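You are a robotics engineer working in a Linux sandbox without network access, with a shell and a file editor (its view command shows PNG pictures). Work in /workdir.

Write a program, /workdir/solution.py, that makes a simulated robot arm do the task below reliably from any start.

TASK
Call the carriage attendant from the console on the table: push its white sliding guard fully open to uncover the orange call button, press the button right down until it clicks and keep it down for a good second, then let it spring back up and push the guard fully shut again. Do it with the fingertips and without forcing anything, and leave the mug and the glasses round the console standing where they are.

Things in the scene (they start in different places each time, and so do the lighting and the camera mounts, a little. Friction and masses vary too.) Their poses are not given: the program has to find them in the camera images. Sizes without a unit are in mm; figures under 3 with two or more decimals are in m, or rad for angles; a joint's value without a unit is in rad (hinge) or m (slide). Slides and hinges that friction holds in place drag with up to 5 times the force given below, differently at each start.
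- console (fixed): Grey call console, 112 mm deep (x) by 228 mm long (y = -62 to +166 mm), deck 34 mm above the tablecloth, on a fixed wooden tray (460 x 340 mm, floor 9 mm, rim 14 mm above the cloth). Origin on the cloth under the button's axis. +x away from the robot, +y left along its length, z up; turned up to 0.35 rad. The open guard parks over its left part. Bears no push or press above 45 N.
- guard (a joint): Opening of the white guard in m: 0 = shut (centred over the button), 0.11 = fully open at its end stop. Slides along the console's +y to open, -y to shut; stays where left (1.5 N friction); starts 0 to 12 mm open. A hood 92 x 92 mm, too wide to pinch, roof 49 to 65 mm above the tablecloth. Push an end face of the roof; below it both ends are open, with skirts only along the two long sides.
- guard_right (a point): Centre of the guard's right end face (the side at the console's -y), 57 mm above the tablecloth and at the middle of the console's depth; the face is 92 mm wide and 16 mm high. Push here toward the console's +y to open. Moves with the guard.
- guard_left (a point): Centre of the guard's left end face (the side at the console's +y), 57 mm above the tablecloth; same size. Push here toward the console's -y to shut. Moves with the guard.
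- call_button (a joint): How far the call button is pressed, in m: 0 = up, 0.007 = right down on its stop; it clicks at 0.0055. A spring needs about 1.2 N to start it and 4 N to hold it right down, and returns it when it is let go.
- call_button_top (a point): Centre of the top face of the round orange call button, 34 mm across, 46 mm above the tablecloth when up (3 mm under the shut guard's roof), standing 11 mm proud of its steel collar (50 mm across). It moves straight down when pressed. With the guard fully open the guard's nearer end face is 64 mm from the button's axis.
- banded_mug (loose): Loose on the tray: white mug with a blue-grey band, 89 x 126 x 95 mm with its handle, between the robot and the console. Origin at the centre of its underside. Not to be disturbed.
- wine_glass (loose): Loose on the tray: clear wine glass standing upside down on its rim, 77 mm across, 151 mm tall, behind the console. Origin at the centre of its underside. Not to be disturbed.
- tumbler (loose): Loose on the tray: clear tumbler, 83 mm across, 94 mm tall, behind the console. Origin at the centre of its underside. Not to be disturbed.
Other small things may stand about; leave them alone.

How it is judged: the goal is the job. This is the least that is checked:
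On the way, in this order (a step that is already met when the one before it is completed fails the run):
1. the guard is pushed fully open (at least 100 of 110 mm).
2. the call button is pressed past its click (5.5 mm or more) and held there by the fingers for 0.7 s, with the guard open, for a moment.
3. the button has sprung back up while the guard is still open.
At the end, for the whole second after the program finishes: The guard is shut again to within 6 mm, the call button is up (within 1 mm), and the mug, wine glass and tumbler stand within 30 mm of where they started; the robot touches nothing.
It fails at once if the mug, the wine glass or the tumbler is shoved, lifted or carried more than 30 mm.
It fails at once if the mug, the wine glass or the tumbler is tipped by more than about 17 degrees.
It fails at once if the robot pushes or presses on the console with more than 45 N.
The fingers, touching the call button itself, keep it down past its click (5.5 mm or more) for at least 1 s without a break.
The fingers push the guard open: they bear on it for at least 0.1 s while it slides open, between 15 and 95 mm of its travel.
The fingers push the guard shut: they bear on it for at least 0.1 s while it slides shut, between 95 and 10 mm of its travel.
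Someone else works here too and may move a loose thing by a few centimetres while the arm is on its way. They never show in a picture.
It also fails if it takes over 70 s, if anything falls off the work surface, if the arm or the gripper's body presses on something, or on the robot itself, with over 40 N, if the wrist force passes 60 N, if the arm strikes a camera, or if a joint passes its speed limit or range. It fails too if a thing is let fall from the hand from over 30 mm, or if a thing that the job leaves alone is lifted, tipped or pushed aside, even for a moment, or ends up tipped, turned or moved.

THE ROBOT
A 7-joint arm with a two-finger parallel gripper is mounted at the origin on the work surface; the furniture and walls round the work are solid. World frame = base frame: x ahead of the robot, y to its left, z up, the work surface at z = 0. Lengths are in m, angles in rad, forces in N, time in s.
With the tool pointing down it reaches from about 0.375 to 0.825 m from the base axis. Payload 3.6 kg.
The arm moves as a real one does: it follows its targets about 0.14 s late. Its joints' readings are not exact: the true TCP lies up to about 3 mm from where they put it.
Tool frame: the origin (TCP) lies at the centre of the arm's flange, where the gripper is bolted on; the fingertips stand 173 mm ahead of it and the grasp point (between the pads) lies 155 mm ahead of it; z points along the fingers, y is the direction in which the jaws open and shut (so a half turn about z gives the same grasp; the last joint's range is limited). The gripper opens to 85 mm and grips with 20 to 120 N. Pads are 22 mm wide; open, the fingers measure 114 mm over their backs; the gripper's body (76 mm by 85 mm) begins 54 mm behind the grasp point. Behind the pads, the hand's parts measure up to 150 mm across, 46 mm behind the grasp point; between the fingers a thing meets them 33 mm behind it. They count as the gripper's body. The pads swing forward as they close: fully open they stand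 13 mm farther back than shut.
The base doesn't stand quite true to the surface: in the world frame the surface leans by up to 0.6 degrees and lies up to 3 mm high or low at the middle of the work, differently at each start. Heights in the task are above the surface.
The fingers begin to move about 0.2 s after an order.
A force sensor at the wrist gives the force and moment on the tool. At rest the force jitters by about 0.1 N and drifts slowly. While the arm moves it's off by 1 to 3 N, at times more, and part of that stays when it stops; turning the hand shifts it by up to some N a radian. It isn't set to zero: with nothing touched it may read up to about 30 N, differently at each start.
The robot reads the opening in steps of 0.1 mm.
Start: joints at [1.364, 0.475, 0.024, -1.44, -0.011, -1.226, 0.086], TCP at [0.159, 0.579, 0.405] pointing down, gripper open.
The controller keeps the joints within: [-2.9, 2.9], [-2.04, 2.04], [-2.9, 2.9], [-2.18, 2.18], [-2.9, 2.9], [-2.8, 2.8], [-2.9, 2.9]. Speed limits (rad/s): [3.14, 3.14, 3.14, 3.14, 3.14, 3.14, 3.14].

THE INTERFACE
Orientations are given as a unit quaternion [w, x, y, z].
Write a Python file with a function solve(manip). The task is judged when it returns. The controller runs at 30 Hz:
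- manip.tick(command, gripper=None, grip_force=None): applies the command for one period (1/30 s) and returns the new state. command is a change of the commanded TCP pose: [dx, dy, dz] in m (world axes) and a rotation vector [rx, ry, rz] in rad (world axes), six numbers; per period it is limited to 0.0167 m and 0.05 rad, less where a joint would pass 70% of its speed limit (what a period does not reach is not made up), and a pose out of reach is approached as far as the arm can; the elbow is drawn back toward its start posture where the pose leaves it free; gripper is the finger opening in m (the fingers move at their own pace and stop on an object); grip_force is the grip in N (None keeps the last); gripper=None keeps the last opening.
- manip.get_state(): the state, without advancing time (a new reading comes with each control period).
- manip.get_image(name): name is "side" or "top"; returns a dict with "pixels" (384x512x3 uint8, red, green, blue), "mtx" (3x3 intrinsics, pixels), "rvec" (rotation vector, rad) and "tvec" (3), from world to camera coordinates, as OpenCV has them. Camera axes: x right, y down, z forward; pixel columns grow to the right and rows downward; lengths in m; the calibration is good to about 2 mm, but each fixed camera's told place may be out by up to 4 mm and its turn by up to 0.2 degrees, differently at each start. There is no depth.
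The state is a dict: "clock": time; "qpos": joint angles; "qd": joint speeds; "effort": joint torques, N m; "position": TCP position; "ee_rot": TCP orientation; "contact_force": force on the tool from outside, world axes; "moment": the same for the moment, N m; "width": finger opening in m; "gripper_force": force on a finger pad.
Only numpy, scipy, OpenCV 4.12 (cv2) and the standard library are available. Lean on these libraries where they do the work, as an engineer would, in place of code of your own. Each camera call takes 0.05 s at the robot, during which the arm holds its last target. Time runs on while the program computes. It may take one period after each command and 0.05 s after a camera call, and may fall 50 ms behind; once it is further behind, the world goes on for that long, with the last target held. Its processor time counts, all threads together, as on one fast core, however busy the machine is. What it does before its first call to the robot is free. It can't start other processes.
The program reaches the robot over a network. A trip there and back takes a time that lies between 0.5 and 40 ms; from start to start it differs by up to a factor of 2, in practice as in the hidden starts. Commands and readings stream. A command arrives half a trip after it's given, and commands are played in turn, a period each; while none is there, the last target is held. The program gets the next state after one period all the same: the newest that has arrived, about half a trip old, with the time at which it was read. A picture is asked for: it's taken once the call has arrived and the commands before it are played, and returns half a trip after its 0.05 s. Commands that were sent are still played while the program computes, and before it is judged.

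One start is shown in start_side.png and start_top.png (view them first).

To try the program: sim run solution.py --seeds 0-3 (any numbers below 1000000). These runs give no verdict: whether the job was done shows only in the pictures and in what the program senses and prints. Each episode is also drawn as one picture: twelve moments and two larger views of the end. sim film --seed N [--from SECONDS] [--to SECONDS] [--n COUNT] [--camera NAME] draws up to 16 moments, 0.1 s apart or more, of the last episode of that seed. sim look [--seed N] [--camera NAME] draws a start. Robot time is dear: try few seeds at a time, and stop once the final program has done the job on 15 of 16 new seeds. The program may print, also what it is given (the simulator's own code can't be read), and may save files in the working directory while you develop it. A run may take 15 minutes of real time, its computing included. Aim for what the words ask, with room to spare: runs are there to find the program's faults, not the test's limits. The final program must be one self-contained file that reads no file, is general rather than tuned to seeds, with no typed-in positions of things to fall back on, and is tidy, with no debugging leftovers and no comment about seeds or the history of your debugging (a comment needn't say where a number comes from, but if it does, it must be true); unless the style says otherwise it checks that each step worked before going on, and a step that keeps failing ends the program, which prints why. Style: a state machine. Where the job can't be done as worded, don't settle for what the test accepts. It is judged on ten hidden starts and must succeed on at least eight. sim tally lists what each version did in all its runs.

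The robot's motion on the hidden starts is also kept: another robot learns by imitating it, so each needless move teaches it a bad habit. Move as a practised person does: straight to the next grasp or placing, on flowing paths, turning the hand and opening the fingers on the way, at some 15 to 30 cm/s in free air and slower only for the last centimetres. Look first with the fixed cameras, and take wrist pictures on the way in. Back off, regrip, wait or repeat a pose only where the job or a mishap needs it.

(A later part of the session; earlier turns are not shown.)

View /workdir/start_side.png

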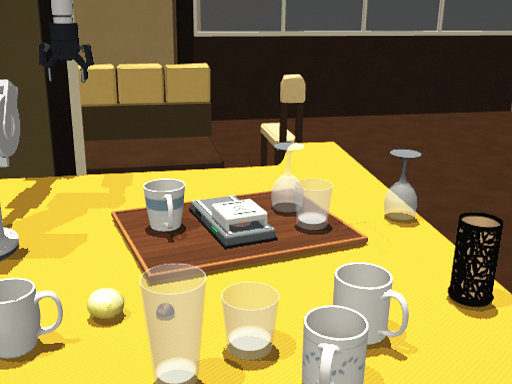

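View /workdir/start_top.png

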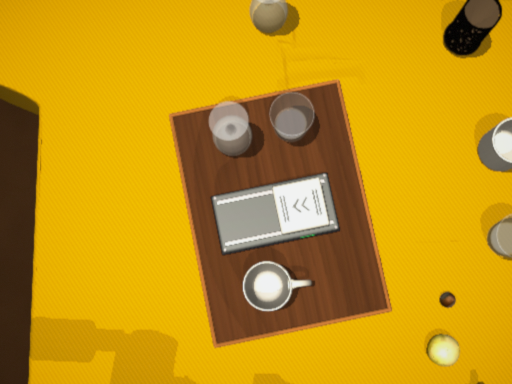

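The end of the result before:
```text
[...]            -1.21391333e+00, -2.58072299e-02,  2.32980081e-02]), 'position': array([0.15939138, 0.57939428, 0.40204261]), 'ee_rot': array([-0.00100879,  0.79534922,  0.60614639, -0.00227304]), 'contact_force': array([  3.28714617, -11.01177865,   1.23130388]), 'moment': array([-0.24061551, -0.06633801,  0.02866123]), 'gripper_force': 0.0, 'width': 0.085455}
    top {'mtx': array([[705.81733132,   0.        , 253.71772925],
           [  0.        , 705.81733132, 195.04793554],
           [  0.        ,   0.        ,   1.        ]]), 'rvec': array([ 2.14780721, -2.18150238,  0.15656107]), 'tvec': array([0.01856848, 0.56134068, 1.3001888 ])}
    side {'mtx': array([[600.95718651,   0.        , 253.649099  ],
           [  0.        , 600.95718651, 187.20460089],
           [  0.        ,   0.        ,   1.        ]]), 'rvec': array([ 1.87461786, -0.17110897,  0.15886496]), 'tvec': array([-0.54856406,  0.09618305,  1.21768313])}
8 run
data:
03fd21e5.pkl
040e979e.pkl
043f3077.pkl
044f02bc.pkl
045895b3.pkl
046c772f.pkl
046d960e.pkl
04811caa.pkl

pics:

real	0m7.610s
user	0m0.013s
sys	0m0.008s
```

```bash
cd /workdir; i=0; for t in 04811caa 045895b3 046d960e 043f3077 046c772f 044f02bc 03fd21e5 040e979e; do mv data/$t.pkl data/s$i.pkl; i=$((i+1)); done
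cat > v.py <<'E'
import pickle,cv2,numpy as np
T=[];S=[]
for i in range(8):
    d=pickle.load(open(f'data/s{i}.pkl','rb'))
    T.append(d['top']['pixels']);S.append(d['side']['pixels'])
    for n in('top','side'):
        R=cv2.Rodrigues(d[n]['rvec'])[0];print(n,-R.T@d[n]['tvec'])
def m(L): return np.vstack([np.hstack(L[:3]),np.hstack(L[3:6]),np.hstack(L[6:]+[L[0]*0])])[...,::-1]
cv2.imwrite('t.png',m(T));cv2.imwrite('s.png',m(S))
cv2.imwrite('z.png',np.vstack([cv2.resize(T[0][130:290,150:390],None,fx=5,fy=5,interpolation=cv2.INTER_CUBIC),cv2.resize(S[0][150:280,110:350],None,fx=5,fy=5,interpolation=cv2.INTER_CUBIC)])[...,::-1])
E
python3 v.py
```

View /workdir/t.png

View /workdir/s.png

View /workdir/z.png

```text
top [0.39628387 0.04040944 1.36881352]
side [ 0.30310336 -1.1936601   0.48711875]
top [0.40958896 0.03732925 1.36437935]
side [ 0.32481794 -1.18544765  0.51674797]
top [0.38037074 0.02037507 1.38880625]
side [ 0.32418531 -1.19551146  0.49936657]
top [0.38456886 0.02548185 1.38095983]
side [ 0.29771289 -1.19680509  0.49666405]
top [0.40807911 0.03748286 1.36455784]
side [ 0.31270824 -1.18285556  0.52131472]
top [0.37412715 0.02368577 1.38919263]
side [ 0.33269222 -1.19996434  0.48754525]
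top [0.39245032 0.01398348 1.39318385]
side [ 0.31036629 -1.19876398  0.51598396]
top [0.39374789 0.03552338 1.36001462]
side [ 0.30305831 -1.21495573  0.47430385]
```

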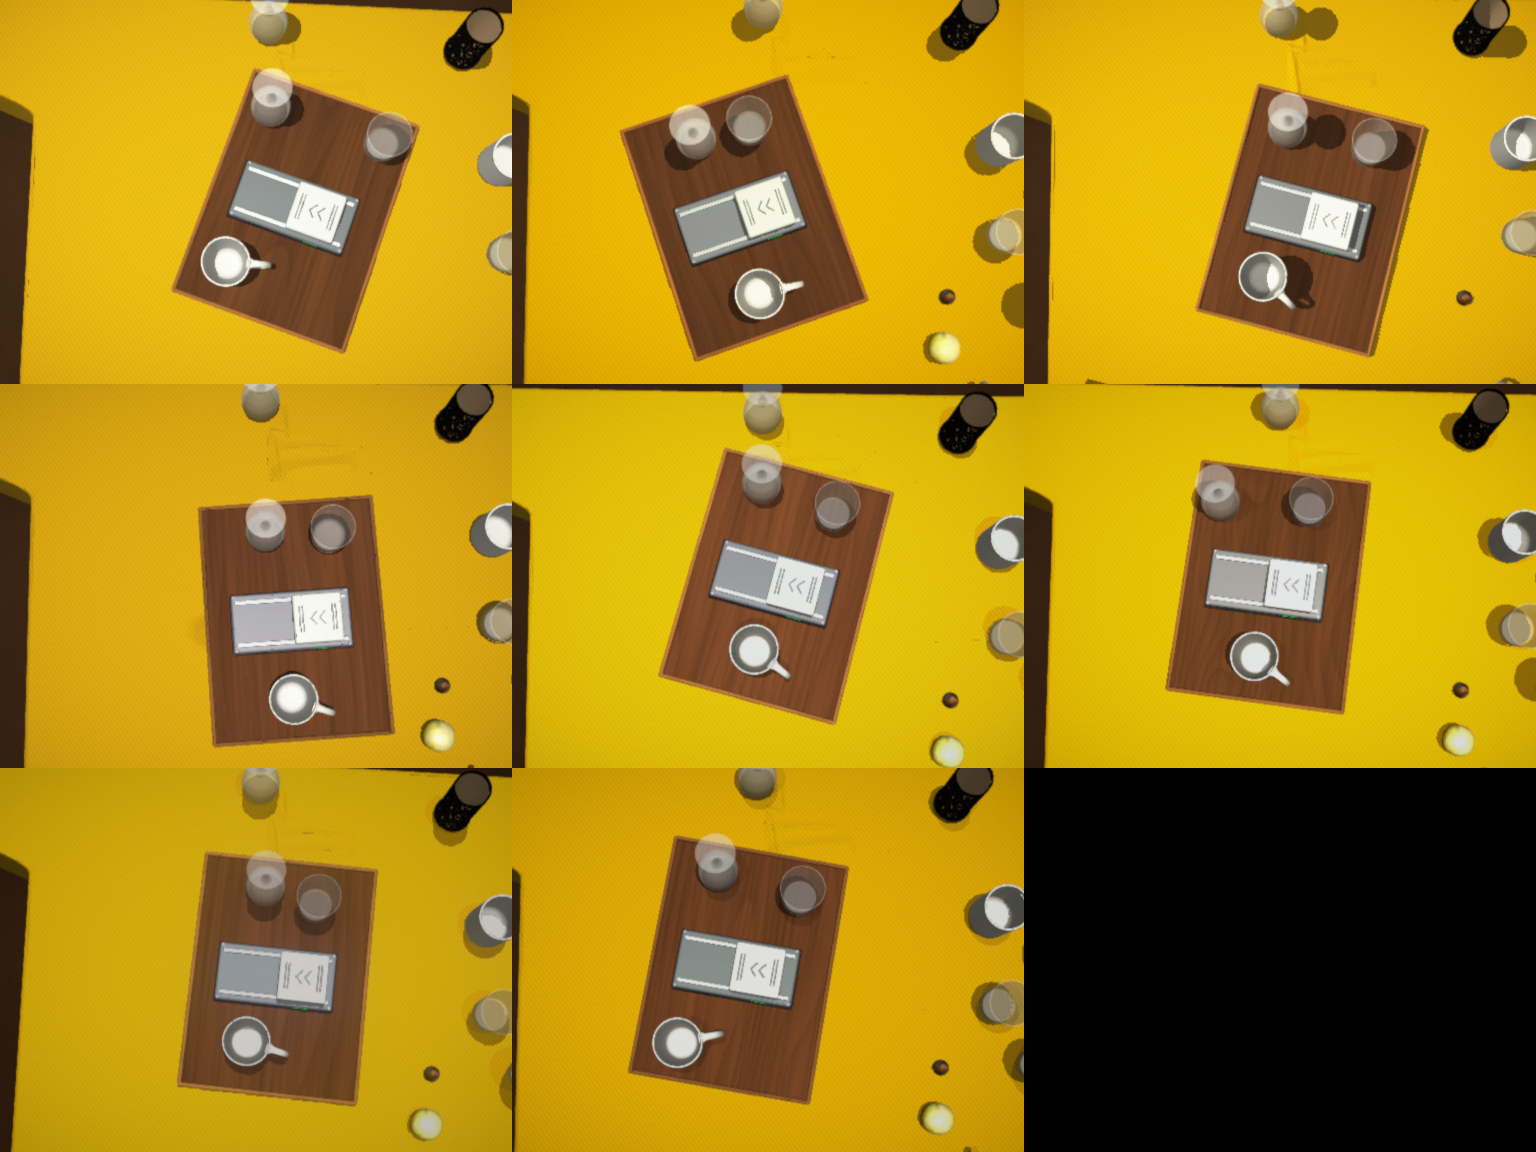

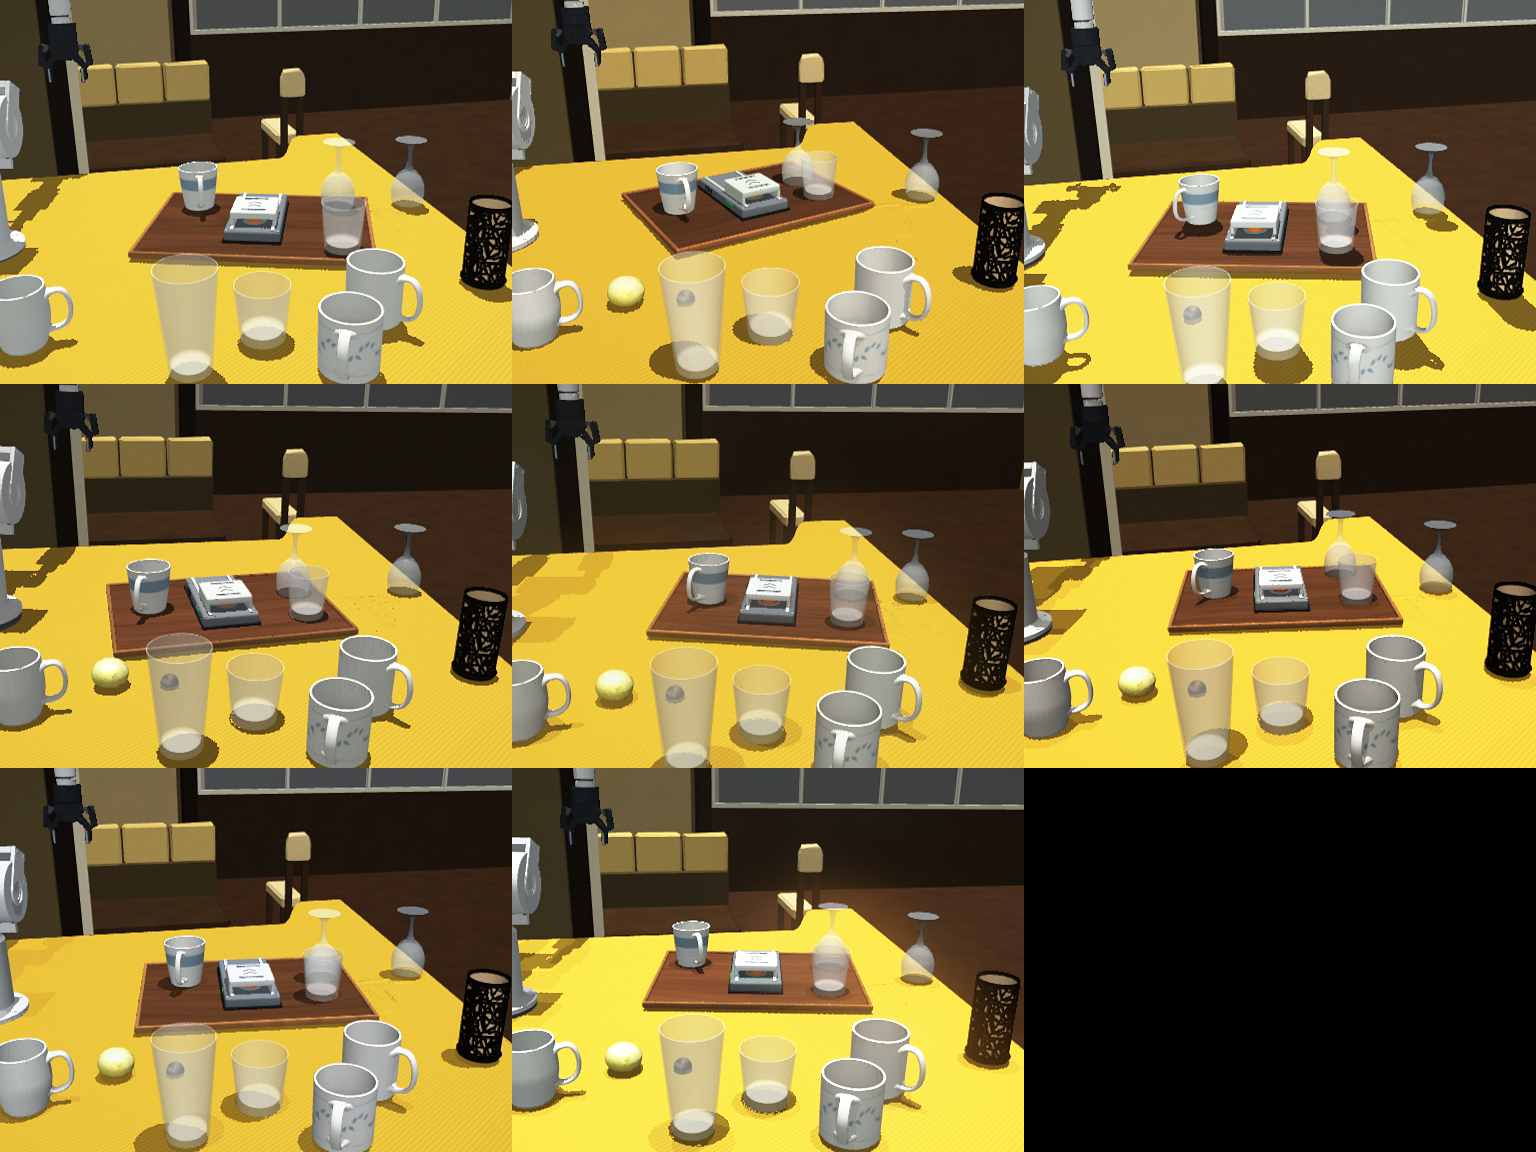

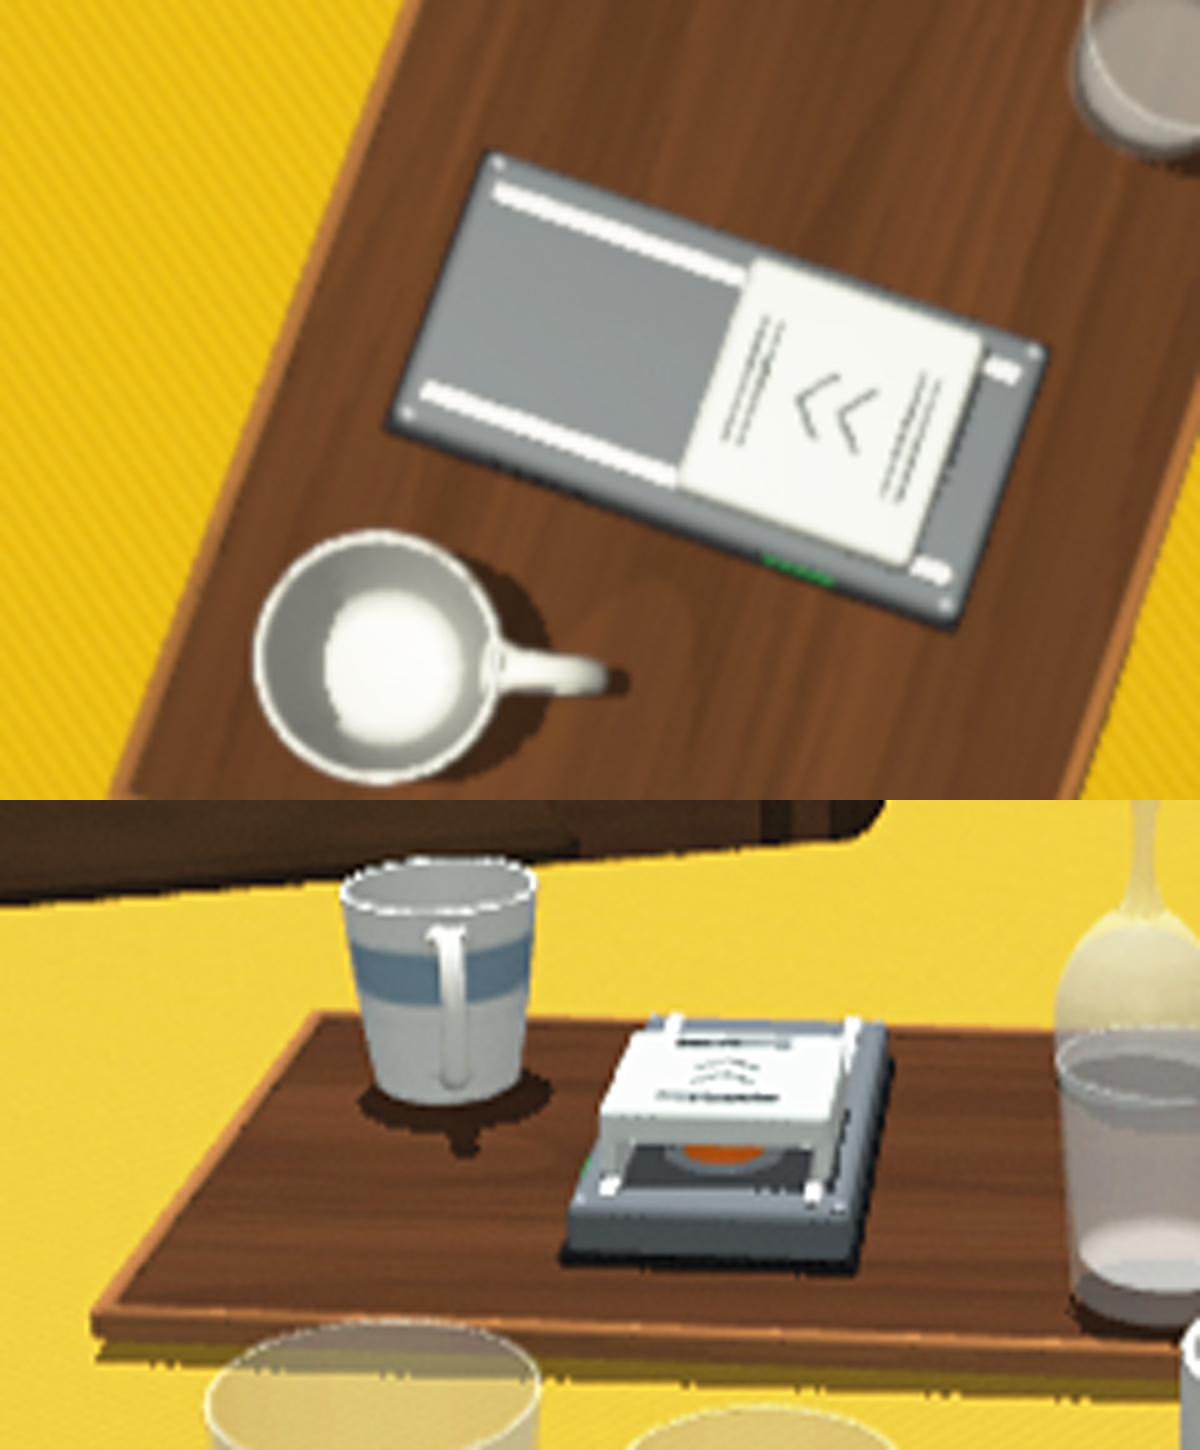

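```bash
cd /workdir; cat > per.py <<'E'
import cv2
import numpy as np
from scipy.ndimage import gaussian_filter1d, map_coordinates
from scipy.optimize import least_squares
from scipy.spatial.transform import Rotation

DECK_HALF_DEPTH = 0.056
DECK_RIGHT, DECK_LEFT = -0.062, 0.166
DECK_Z = 0.034
GUARD_HALF = 0.046
ROOF_Z = 0.065
TRAVEL = 0.110

class Frame:
    def __init__(self, x, y, yaw):
        self.origin = np.array([x, y, 0.0])
        self.yaw = yaw
        self.axes = Rotation.from_euler("z", yaw).as_matrix()
    def to_world(self, p):
        return np.asarray(p) @ self.axes.T + self.origin
    def to_local(self, p):
        return (np.asarray(p) - self.origin) @ self.axes

class Picture:
    def __init__(self, shot):
        self.mtx = shot["mtx"]
        self.rot = cv2.Rodrigues(np.asarray(shot["rvec"], float))[0]
        self.tvec = np.ravel(shot["tvec"])
        self.rgb = shot["pixels"].astype(np.float32)
        self.whiteness = self.rgb.min(axis=2)
    def project(self, points):
        uvw = (points @ self.rot.T + self.tvec) @ self.mtx.T
        return uvw[..., :2] / uvw[..., 2:]
    def sample(self, layer, points):
        uv = self.project(points)
        return map_coordinates(layer, [uv[..., 1], uv[..., 0]], order=1, mode="nearest")

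def grid(xs, ys, z):
    return np.stack(np.broadcast_arrays(np.asarray(xs)[:, None], np.asarray(ys)[None, :], z), axis=-1)

def match_console(top):
    cell = 0.004
    xs, ys = np.arange(0.2, 0.95, cell), np.arange(-0.45, 0.45, cell)
    greyness = np.clip((top.whiteness / (top.rgb.max(axis=2) + 1) - 0.5) / 0.25, 0, 1)
    plan = top.sample(greyness, grid(xs, ys, DECK_Z))
    u, v = np.arange(-30, 31) * cell, np.arange(-38, 39) * cell
    half = (DECK_LEFT - DECK_RIGHT) / 2
    best = (-1, None)
    for yaw in np.arange(-0.48, 0.49, 0.04):
        local = np.abs(Frame(0, 0, yaw).to_local(grid(u, v, 0.0)))
        outside = np.maximum(local[..., 0] - DECK_HALF_DEPTH, local[..., 1] - half)
        deck, border = outside < 0, (outside >= 0) & (outside < 0.016)
        template = (deck / deck.sum() - border / border.sum()).astype(np.float32)
        _, score, _, (col, row) = cv2.minMaxLoc(cv2.matchTemplate(plan, template, cv2.TM_CCORR))
        if score > best[0]:
            middle = Frame(xs[row] - u[0], ys[col] - v[0], yaw)
            best = (score, Frame(*middle.to_world([0, -half - DECK_RIGHT, 0])[:2], yaw))
    return best
E
cat > v2.py <<'E'
from per import *
import pickle,time
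rows=[];prof=[]
for i in range(8):
    d=pickle.load(open(f'data/s{i}.pkl','rb'))
    t=time.process_time();top=Picture(d['top']);s,f=match_console(top);print(s,f.origin,f.yaw,time.process_time()-t)
    g=f.to_world(grid(np.arange(.08,-.08,-.0005),np.arange(.19,-.09,-.0005),DECK_Z))
    im=np.dstack([top.sample(top.rgb[...,c],g) for c in (2,1,0)])
    cv2.rectangle(im,(48,48),(504,272),(0,0,255),1)
    rows.append(im)
    ys=np.arange(-.074,.18,.002)
    print(top.sample(top.whiteness,f.to_world(grid(np.arange(-.03,.03,.002),ys,DECK_Z))).mean(0).round().astype(int).tolist())
cv2.imwrite('z.png',np.vstack([np.hstack(rows[i:i+2]) for i in (0,2,4,6)]))
E
python3 v2.py
```

View /workdir/z.png

```text
0.8974142670631409 [ 0.54764254 -0.07936024  0.        ] -0.32000000000000006 0.02492662000000001
[35, 36, 37, 37, 37, 42, 74, 114, 135, 142, 143, 143, 143, 143, 142, 138, 119, 115, 163, 222, 240, 242, 237, 210, 201, 226, 213, 199, 228, 242, 242, 243, 243, 242, 237, 231, 230, 229, 231, 234, 240, 242, 237, 233, 232, 230, 231, 233, 238, 243, 243, 244, 244, 243, 237, 207, 206, 230, 209, 205, 237, 243, 243, 238, 218, 171, 148, 146, 146, 146, 146, 146, 146, 146, 146, 146, 147, 146, 146, 146, 147, 147, 147, 147, 147, 147, 147, 147, 147, 147, 147, 147, 147, 147, 147, 147, 147, 147, 148, 148, 148, 147, 148, 148, 148, 148, 148, 148, 148, 148, 148, 148, 148, 148, 148, 148, 148, 146, 137, 113, 70, 41, 38, 39, 40, 40, 40]
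0.9276043772697449 [0.52835746 0.02863976 0.        ] 0.3199999999999996 0.022736069999999997
[35, 34, 34, 34, 36, 55, 99, 132, 145, 147, 147, 147, 148, 161, 200, 224, 229, 227, 214, 185, 199, 210, 183, 198, 225, 229, 229, 229, 229, 226, 220, 217, 216, 216, 218, 222, 227, 226, 219, 215, 216, 215, 216, 221, 226, 228, 228, 228, 228, 224, 203, 185, 208, 203, 184, 210, 227, 227, 219, 182, 122, 86, 89, 114, 140, 146, 147, 147, 147, 146, 146, 146, 146, 147, 146, 146, 146, 146, 146, 146, 146, 146, 146, 146, 146, 146, 145, 145, 145, 145, 145, 145, 145, 145, 145, 145, 145, 145, 145, 145, 145, 145, 145, 145, 145, 145, 145, 145, 145, 145, 145, 145, 145, 145, 145, 145, 144, 134, 109, 64, 31, 31, 33, 34, 34, 33, 32]
0.9003959894180298 [ 0.50962951 -0.07197488  0.        ] -0.2800000000000001 0.021556850000000072
[33, 27, 20, 19, 25, 53, 95, 127, 142, 143, 142, 130, 94, 78, 77, 77, 78, 94, 151, 217, 239, 241, 235, 209, 208, 227, 201, 199, 231, 241, 242, 242, 242, 241, 237, 233, 233, 231, 232, 236, 240, 242, 238, 233, 231, 232, 232, 235, 240, 242, 243, 243, 243, 242, 233, 204, 217, 231, 204, 214, 239, 243, 242, 238, 216, 165, 150, 149, 149, 150, 150, 150, 150, 150, 150, 150, 150, 150, 150, 150, 150, 151, 151, 151, 151, 151, 151, 151, 151, 151, 151, 151, 151, 152, 152, 152, 152, 152, 152, 152, 152, 152, 152, 152, 152, 152, 152, 152, 153, 153, 153, 153, 153, 153, 153, 153, 152, 143, 119, 69, 38, 36, 36, 35, 36, 37, 38]
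0.905421793460846 [ 0.48815556 -0.08583369  0.        ] 0.07999999999999974 0.021585200000000082
[39, 39, 40, 40, 41, 61, 106, 147, 169, 173, 174, 174, 172, 176, 206, 234, 240, 238, 221, 198, 212, 220, 196, 211, 239, 241, 242, 242, 241, 239, 235, 234, 234, 234, 235, 239, 241, 240, 236, 235, 234, 234, 235, 238, 241, 243, 243, 243, 243, 238, 212, 201, 223, 215, 201, 226, 243, 242, 231, 193, 148, 155, 175, 177, 178, 178, 178, 178, 178, 178, 178, 178, 178, 178, 178, 178, 178, 178, 179, 179, 179, 179, 179, 179, 179, 179, 179, 179, 179, 179, 179, 179, 179, 179, 179, 180, 180, 180, 180, 180, 180, 180, 180, 180, 180, 180, 180, 180, 180, 180, 180, 180, 181, 181, 181, 180, 176, 156, 118, 77, 47, 38, 37, 37, 37, 37, 37]
0.9079444408416748 [ 0.56962951 -0.04397488  0.        ] -0.2800000000000001 0.02118906999999992
[41, 41, 41, 41, 40, 39, 41, 67, 110, 140, 154, 156, 156, 156, 156, 156, 156, 156, 155, 153, 162, 207, 225, 227, 226, 212, 184, 197, 209, 186, 199, 224, 228, 228, 228, 227, 223, 219, 217, 217, 217, 218, 222, 226, 225, 220, 217, 217, 217, 219, 223, 227, 228, 228, 228, 228, 224, 201, 184, 206, 203, 185, 208, 226, 228, 227, 213, 169, 152, 154, 154, 154, 154, 154, 154, 154, 154, 154, 154, 154, 154, 154, 154, 154, 154, 154, 154, 154, 154, 154, 154, 154, 154, 154, 154, 154, 154, 154, 154, 154, 154, 154, 154, 154, 154, 154, 154, 154, 154, 154, 154, 154, 154, 154, 154, 154, 154, 154, 150, 133, 97, 52, 39, 41, 43, 41, 40]
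0.9011595249176025 [0.55571545 0.00266418 0.        ] -0.16000000000000014 0.021323329999999974
[37, 37, 37, 36, 36, 48, 87, 129, 156, 166, 166, 166, 166, 164, 157, 162, 199, 226, 228, 228, 222, 200, 197, 215, 201, 196, 219, 228, 228, 228, 228, 227, 222, 218, 217, 218, 220, 221, 225, 227, 224, 220, 219, 218, 218, 221, 225, 228, 228, 228, 228, 226, 214, 190, 202, 210, 188, 203, 225, 228, 228, 217, 159, 109, 124, 155, 161, 161, 161, 161, 161, 161, 161, 161, 161, 161, 161, 161, 161, 161, 161, 161, 161, 161, 161, 161, 160, 160, 160, 160, 160, 160, 160, 160, 160, 160, 160, 160, 160, 160, 160, 160, 160, 160, 160, 160, 160, 159, 159, 159, 159, 159, 159, 159, 159, 159, 157, 147, 115, 65, 36, 35, 35, 36, 36, 35, 35]
0.8766505122184753 [ 0.53584444 -0.06983369  0.        ] -0.08000000000000018 0.02075253999999993
[46, 46, 46, 46, 46, 52, 78, 114, 136, 144, 144, 144, 145, 160, 190, 198, 198, 193, 175, 162, 176, 175, 164, 181, 197, 199, 199, 199, 198, 196, 192, 191, 191, 190, 193, 196, 198, 196, 192, 191, 191, 192, 192, 195, 197, 199, 199, 199, 199, 193, 174, 168, 182, 174, 167, 187, 198, 199, 197, 179, 138, 134, 141, 145, 146, 146, 145, 146, 145, 145, 145, 146, 145, 145, 145, 145, 145, 145, 145, 145, 145, 145, 145, 145, 145, 145, 145, 145, 145, 145, 145, 145, 145, 145, 145, 145, 145, 145, 145, 145, 145, 146, 146, 146, 146, 146, 146, 146, 146, 146, 146, 146, 146, 146, 146, 146, 146, 144, 133, 107, 67, 43, 42, 42, 42, 41, 40]
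0.9193225502967834 [0.54166919 0.01503654 0.        ] -0.20000000000000012 0.02090185999999994
[32, 32, 32, 31, 30, 32, 54, 88, 117, 133, 135, 136, 135, 136, 135, 135, 135, 135, 133, 134, 167, 213, 220, 220, 216, 192, 174, 198, 193, 175, 201, 219, 220, 220, 220, 218, 214, 208, 206, 206, 207, 210, 215, 218, 216, 210, 208, 206, 206, 209, 216, 219, 220, 220, 220, 220, 213, 186, 178, 201, 183, 174, 206, 219, 220, 217, 191, 137, 131, 133, 133, 133, 133, 133, 133, 133, 133, 133, 133, 132, 132, 133, 132, 132, 132, 132, 132, 132, 132, 132, 132, 132, 132, 132, 133, 133, 133, 133, 133, 133, 133, 133, 133, 133, 133, 133, 133, 133, 133, 133, 132, 133, 132, 132, 132, 132, 132, 131, 124, 101, 63, 33, 30, 32, 33, 31, 31]
[ WARN:0@0.687] global loadsave.cpp:1063 imwrite_ Unsupported depth image for selected encoder is fallbacked to CV_8U.
```

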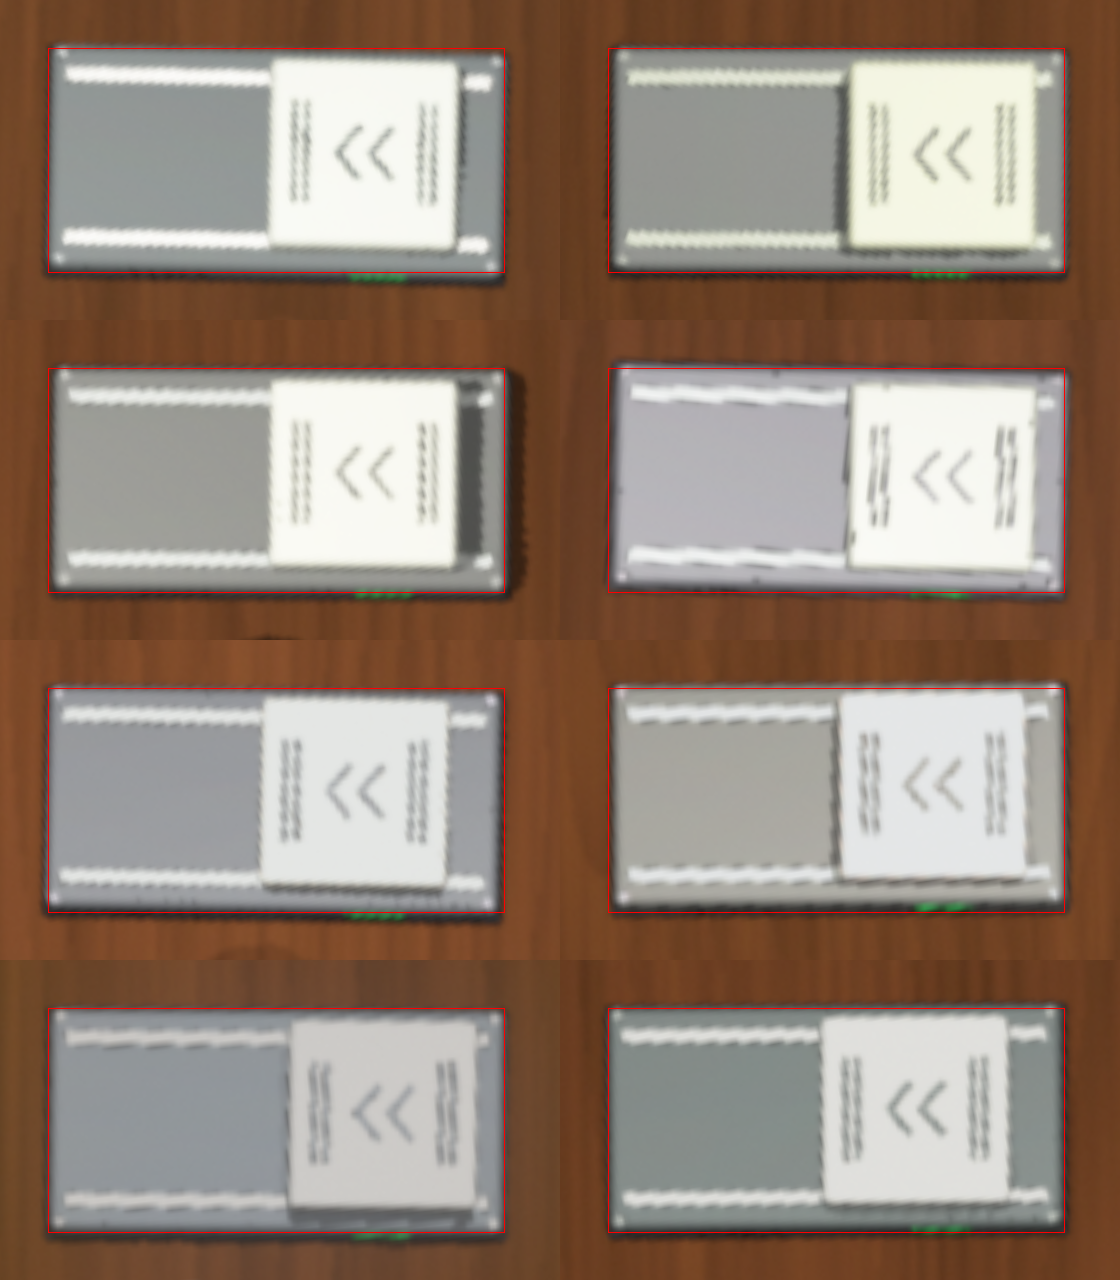

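```bash
cd /workdir; cat >> per.py <<'E'

def fit_console(top, rough):
    along, across = np.linspace(DECK_RIGHT + 0.012, DECK_LEFT - 0.012, 40), np.linspace(-0.032, 0.032, 20)
    along = along[along > 0.07]
    reach = np.arange(-0.006, 0.0061, 0.00025)
    sides = [(grid([s * DECK_HALF_DEPTH], along, DECK_Z)[0], [s, 0, 0]) for s in (-1, 1)]
    sides += [(grid(across, [y], DECK_Z)[:, 0], [0, np.sign(y), 0]) for y in (DECK_RIGHT, DECK_LEFT)]
    sides += [(grid([s * GUARD_HALF], np.linspace(-0.025, 0.035, 15), ROOF_Z)[0], [s, 0, 0]) for s in (-1,)]
    model = np.vstack([p for p, _ in sides])
    normals = np.vstack([np.tile(n, (len(p), 1)) for p, n in sides])
    profiles = top.sample(top.whiteness, rough.to_world(model[:, None] + reach[:, None] * normals[:, None]))
    drop = gaussian_filter1d(profiles, 4, axis=1, order=1, mode="nearest").argmin(axis=1)
    edges = rough.to_world(model + reach[drop, None] * normals)
    fit = least_squares(lambda pose: ((Frame(*pose).to_local(edges) - model) * normals).sum(axis=1),
                        [*rough.origin[:2], rough.yaw], loss="soft_l1", f_scale=0.001, gtol=None)
    return Frame(*fit.x), fit.fun

def guard_opening(top, console):
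    step = 0.0005
    ys = np.arange(-GUARD_HALF - 0.008, TRAVEL + GUARD_HALF + 0.008, step)
    profile = top.sample(top.whiteness, console.to_world(grid(np.linspace(-0.03, 0.03, 25), ys, ROOF_Z))).mean(axis=0)
    slope = gaussian_filter1d(profile, 3, order=1, mode="nearest")
    n = round(2 * GUARD_HALF / step)
    score = np.minimum(slope[:-n], -slope[n:])
    return ys[score.argmax()] + GUARD_HALF, score.max()
E
cat > v2.py <<'E'
from per import *
import pickle,time
np.set_printoptions(precision=1,suppress=True,linewidth=200)
for i in range(8):
    d=pickle.load(open(f'data/s{i}.pkl','rb'))
    t=time.process_time();top=Picture(d['top']);s,f=match_console(top)
    f,r=fit_console(top,f);print(f.origin*1000,f.yaw);f,r=fit_console(top,f)
    print(f.origin*1000,f.yaw,guard_opening(top,f),time.process_time()-t);print(r*1000)
E
python3 v2.py
(cat per.py; cat <<'E'
import pickle
def solve(manip):
    log=[];pics={}
    top=Picture(manip.get_image('top'));_,f=match_console(top);f,_=fit_console(top,f);f,_=fit_console(top,f)
    o,_=guard_opening(top,f)
    s=manip.get_state()
    R=lambda s:Rotation.from_quat(s['ee_rot'],scalar_first=True)
    st=dict(p=s['position'].copy(),r=R(s),s=s)
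    goalR=Rotation.from_euler('z',f.yaw)*Rotation.from_euler('x',np.pi)
    def tick(p,r,tag):
        s=manip.tick(np.r_[p-st['p'],(r*st['r'].inv()).as_rotvec()],gripper=0.0,grip_force=40)
        st.update(p=p.copy(),r=r,s=s)
        log.append((tag,s['clock'],f.to_local(p-[0,0,.173]),f.to_local(s['position']+R(s).apply([0,0,.173])),s['contact_force']@f.axes,(R(s)*goalR.inv()).as_rotvec(),s))
    def move(l,T,tag):
        p0=st['p'];r0=st['r'];p1=f.to_world(l)+[0,0,.173];rv=(goalR*r0.inv()).as_rotvec()
        for u in np.linspace(0,1,int(T*30)+1)[1:]:
            u=u*u*(3-2*u);tick(p0+(p1-p0)*u,Rotation.from_rotvec(rv*u)*r0,tag)
    def wait(T,tag):
        for _ in range(int(T*30)):tick(st['p'],st['r'],tag)
    def creep(d,v,L,F,tag):
        d=f.axes@np.array(d,float);f0=np.mean([l[6]['contact_force'] for l in log[-4:]],0)
        for _ in range(int(L/v*30)):
            tick(st['p']+d*v/30,st['r'],tag)
            if -(st['s']['contact_force']-f0)@d>F:break
    def pic(n): pics[n]={c:manip.get_image(c) for c in('top','side')}
    move([0,-.075+o,.15],3.5,'fly');wait(.5,'w');pic('a')
    move([0,-.075+o,.056],1,'down');wait(.5,'w');pic('b')
    move([0,.042,.056],1.6,'push');creep([0,1,0],.012,.028,7,'creep');wait(.5,'w');pic('c')
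    move([0,0,.056],.7,'back');wait(.4,'w');pic('d')
    creep([0,0,-1],.012,.028,8,'press');wait(1.2,'hold');pic('e')
    move([0,0,.09],.8,'up');move([0,.185,.09],1.3,'over');move([0,.185,.055],.6,'down');wait(.3,'w');pic('f')
    move([0,.068,.055],1.6,'push');creep([0,-1,0],.012,.028,7,'creep');wait(.5,'w');pic('g')
    move([0,.068,.06],.4,'back');move([0,.08,.15],.8,'up');wait(.3,'w');pic('h')
    pickle.dump((log,pics,f.origin,f.yaw,o),open('/workdir/data/exp_%d.pkl'%(f.origin[0]*1000),'wb'));print(f.origin,f.yaw,o)
E
) > exp.py; sim run exp.py --seeds 0; ls data pics
```

```text
[547.  -79.3   0. ] -0.3359186273487466
[547.  -79.3   0. ] -0.3363534683890773 (np.float64(0.009500000000000015), np.float32(9.013584)) 0.10180654
[-0.  -0.3 -0.  -0.  -0.3 -0.2 -0.5 -0.2  0.  -0.7 -0.7 -0.5 -0.5 -0.5 -0.7 -0.7 -0.7 -0.7 -1.  -0.7 -0.5 -0.7 -0.8 -0.8 -0.8 -0.5 -0.3 -0.3 -0.3 -0.3 -0.3 -0.8 -0.3 -0.3 -0.8 -0.5 -0.8 -0.5 -0.5
 -0.5 -0.5 -0.5 -0.3 -0.8 -0.3 -0.5 -0.5 -0.5 -0.5 -0.3 -0.5 -0.3 -0.5 -0.3 -0.2 -0.5 -0.2 -0.5 -0.5 -0.2 -0.5 -0.2 -0.5 -0.5 -0.5 -0.7 -0.2 -0.7 -0.7 -0.5 -1.  -0.5 -0.7 -0.5  0.2 -0.  -0.  -0.
 -0.  -0.  -0.  -0.3 -0.3 -0.  -0.  -0.3 -0.5 -0.3 -0.3]
[529.9  27.6   0. ] 0.32412267758166247
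[529.9  27.5   0. ] 0.32375218704497555 (np.float64(0.002500000000000009), np.float32(7.4520984)) 0.025828500000000032
[-0.2 -0.2 -0.2 -0.2 -0.2 -0.2 -0.2 -0.2 -0.5 -0.5 -0.7 -0.7 -0.7 -1.  -0.7 -1.  -1.  -1.3 -1.3 -1.3 -1.3 -0.8 -1.  -0.8 -0.8 -0.8 -0.8 -0.8 -0.8 -0.5 -0.3 -0.3 -0.  -0.3 -1.3 -1.  -1.3 -1.  -1.3
 -1.  -1.  -1.  -0.8 -1.  -0.8 -0.8 -0.8 -0.8 -0.8 -0.8 -1.  -0.8 -0.5 -0.8 -0.5 -1.  -0.5 -0.7 -0.7 -0.7 -0.7 -0.7 -1.  -0.7 -1.2 -1.  -1.2 -1.  -1.  -1.2 -1.  -1.5 -1.2 -1.5  0.2  0.2 -0.3 -0.
 -0.  -0.  -0.3 -0.  -0.3 -0.3 -0.3 -0.5 -0.5 -0.3 -0.5]
[510.  -73.9   0. ] -0.2795054139669814
[509.9 -73.9   0. ] -0.2796534768684042 (np.float64(0.010500000000000016), np.float32(9.190662)) 0.024546480000000037
[-0.3 -0.5 -0.5 -0.3 -0.5 -0.5 -0.5 -0.5 -0.8 -0.8 -0.8 -1.  -1.  -1.  -1.  -1.3 -1.3 -1.2 -1.  -1.2 -1.2 -1.  -1.  -1.2 -1.  -1.  -1.  -0.7 -1.  -0.7 -0.5 -0.7 -0.5 -0.5 -1.2 -1.  -1.2 -1.  -1.3
 -0.8 -1.  -1.3 -0.8 -1.  -0.8 -1.  -0.8 -0.8 -1.  -0.5 -1.  -0.5 -0.8 -0.8 -0.5 -1.  -0.5 -1.  -0.7 -0.7 -0.7 -0.7 -1.  -1.5 -1.  -0.7 -1.2 -0.7 -1.2 -1.  -1.  -1.  -0.7 -1.2 -0.   0.2 -0.  -0.
  0.2 -0.3 -0.  -0.3 -0.  -0.  -0.3 -0.3 -0.5 -0.3 -0.3]
[489.8 -87.7   0. ] 0.07211343686307213
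[489.8 -87.7   0. ] 0.06886815607057542 (np.float64(0.00350000000000001), np.float32(3.43212)) 0.023966410000000105
[-1.5 -1.  -1.  -1.5 -1.2 -2.  -1.4 -0.9 -1.2 -1.6 -1.4 -1.9 -1.6 -1.8 -2.3 -2.5 -2.3 -2.2 -2.5 -2.5 -1.5 -2.  -1.8 -2.1 -2.3 -2.1 -1.9 -1.6 -1.6 -2.2 -1.9 -1.7 -1.2 -1.2 -2.2 -2.5 -2.5 -2.2 -1.7
 -1.7 -1.8 -2.3 -2.3 -1.8 -1.6 -1.6 -1.3 -1.6 -1.8 -1.9 -1.4 -1.4 -1.1 -1.2 -1.8 -2.  -2.  -2.  -1.5 -1.3 -1.2 -1.  -1.7 -2.2 -2.4 -2.2 -1.9 -1.4 -1.2 -1.4 -1.9 -2.1 -2.6 -2.6  0.1 -0.1  0.2  0.2
  0.4  0.2 -0.  -0.3 -0.2  0.   0.  -0.2 -0.2 -0.7 -0.4]
[570.5 -42.4   0. ] -0.28969964669147774
[570.5 -42.4   0. ] -0.2903685378212587 (np.float64(0.012000000000000018), np.float32(6.3675437)) 0.02348021
[-0.8 -1.  -1.  -0.8 -0.5 -0.7 -1.2 -1.  -1.  -0.7 -0.7 -1.  -1.2 -1.5 -1.  -1.5 -1.5 -1.2 -1.5 -1.5 -1.2 -1.  -1.5 -1.3 -1.  -1.  -1.3 -1.  -1.  -1.3 -1.  -0.8 -1.  -1.  -1.5 -1.5 -1.5 -1.5 -1.7
 -1.2 -1.5 -1.2 -1.2 -1.  -1.2 -1.2 -1.2 -1.5 -1.  -1.3 -1.  -1.3 -1.  -1.  -1.3 -1.  -1.3 -1.  -1.  -1.3 -1.3 -1.3 -1.  -1.3 -1.3 -1.5 -1.  -1.5 -1.2 -1.7 -1.2 -1.5 -1.2 -1.7  0.4  0.2 -0.1  0.2
 -0.1  0.2 -0.1 -0.3  0.2 -0.3 -0.1 -0.3 -0.5 -0.  -0.5]
[559.5   0.8   0. ] -0.14913487794697708
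[559.6   0.8   0. ] -0.14895558207038817 (np.float64(0.005000000000000011), np.float32(7.141493)) 0.023875640000000087
[-1.2 -1.4 -1.4 -0.9 -1.2 -1.4 -0.9 -1.4 -1.4 -1.2 -1.7 -1.4 -1.4 -1.7 -1.4 -1.4 -1.7 -1.8 -2.1 -1.3 -1.8 -1.8 -1.3 -2.1 -1.6 -1.1 -1.8 -1.6 -1.3 -1.8 -1.3 -1.3 -1.8 -1.1 -1.8 -1.8 -1.5 -1.5 -1.5
 -1.7 -1.7 -1.2 -1.2 -1.5 -1.7 -1.5 -1.2 -1.2 -1.5 -2.  -1.5 -1.2 -1.2 -1.5 -1.7 -1.2 -1.  -1.8 -1.8 -1.3 -1.3 -1.8 -1.8 -1.3 -1.3 -2.  -1.8 -1.3 -1.5 -2.  -1.8 -1.3 -1.3 -2.   0.1  0.3  0.1 -0.2
  0.1  0.1 -0.4  0.1  0.1 -0.2 -0.2  0.1 -0.2 -0.4  0.1]
[536.1 -69.9   0. ] -0.08094937470187906
[536.1 -69.9   0. ] -0.08133385166681768 (np.float64(0.0005000000000000074), np.float32(4.910664)) 0.023277299999999945
[-0.7 -0.7 -1.2 -0.7 -0.7 -1.2 -1.  -0.7 -1.  -1.2 -1.  -0.7 -1.2 -0.2 -0.4 -0.4 -0.9 -1.3 -1.5 -0.8 -1.3 -1.3 -0.5 -0.8 -1.3 -1.  -0.5 -1.  -1.  -0.5 -0.6 -0.8 -0.8 -0.3 -1.  -0.7 -0.5 -0.7 -1.
 -1.  -0.7 -0.5 -0.5 -0.7 -0.7 -0.7 -1.  -0.5 -0.5 -0.5 -0.8 -0.8 -0.8 -0.5 -1.  -1.  -0.5 -0.3 -0.3 -1.  -1.  -0.8 -0.5 -0.5 -1.  -1.  -0.8 -0.5 -0.5 -1.5 -1.2 -0.7 -0.5 -0.5  0.2  0.2 -0.3 -0.
 -0.   0.2 -0.  -0.3  0.   0.  -0.2 -0.2  0.   0.  -0.2]
[544.3  15.    0. ] -0.19064026965037495
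[544.3  15.    0. ] -0.18996405935357044 (np.float64(0.011500000000000017), np.float32(8.210631)) 0.02308513000000001
[-1.  -1.  -0.7 -0.7 -1.  -0.2 -1.  -0.5 -1.  -0.8 -1.  -1.  -1.  -0.8 -1.3 -1.  -1.3 -1.3 -0.8 -1.3 -0.8 -1.3 -0.5 -1.3 -0.8 -1.2 -0.7 -1.  -1.  -1.  -0.7 -1.  -0.7 -1.  -1.3 -0.8 -0.8 -1.3 -1.
 -0.8 -1.  -1.5 -0.5 -0.7 -1.  -0.5 -0.7 -1.2 -0.7 -0.5 -1.2 -1.  -0.5 -0.7 -0.7 -1.2 -0.7 -0.7 -1.2 -0.7 -0.7 -1.2 -0.8 -0.5 -1.3 -0.8 -0.5 -1.3 -0.8 -0.5 -1.3 -0.8 -0.5 -1.3  0.1 -0.2  0.1  0.1
 -0.2  0.1 -0.2  0.1  0.1 -0.2  0.1 -0.2  0.1  0.1 -0.2]
seed 0: ran (22.52 s)
  peaks (forces smoothed over 0.04 s; joint_speed as a share of its limit): {'wrist_N': 44.24, 'joint_speed': 0.23}
  printed:
    [ 0.54696887 -0.07927842  0.        ] -0.3363534683890773 0.009500000000000015
seed 0 drawn, picture: /workdir/pics/film_9_0.png
1 run
data:
exp_546.pkl
s0.pkl
s1.pkl
s2.pkl
s3.pkl
s4.pkl
s5.pkl
s6.pkl
s7.pkl

pics:
film_9_0.png
```

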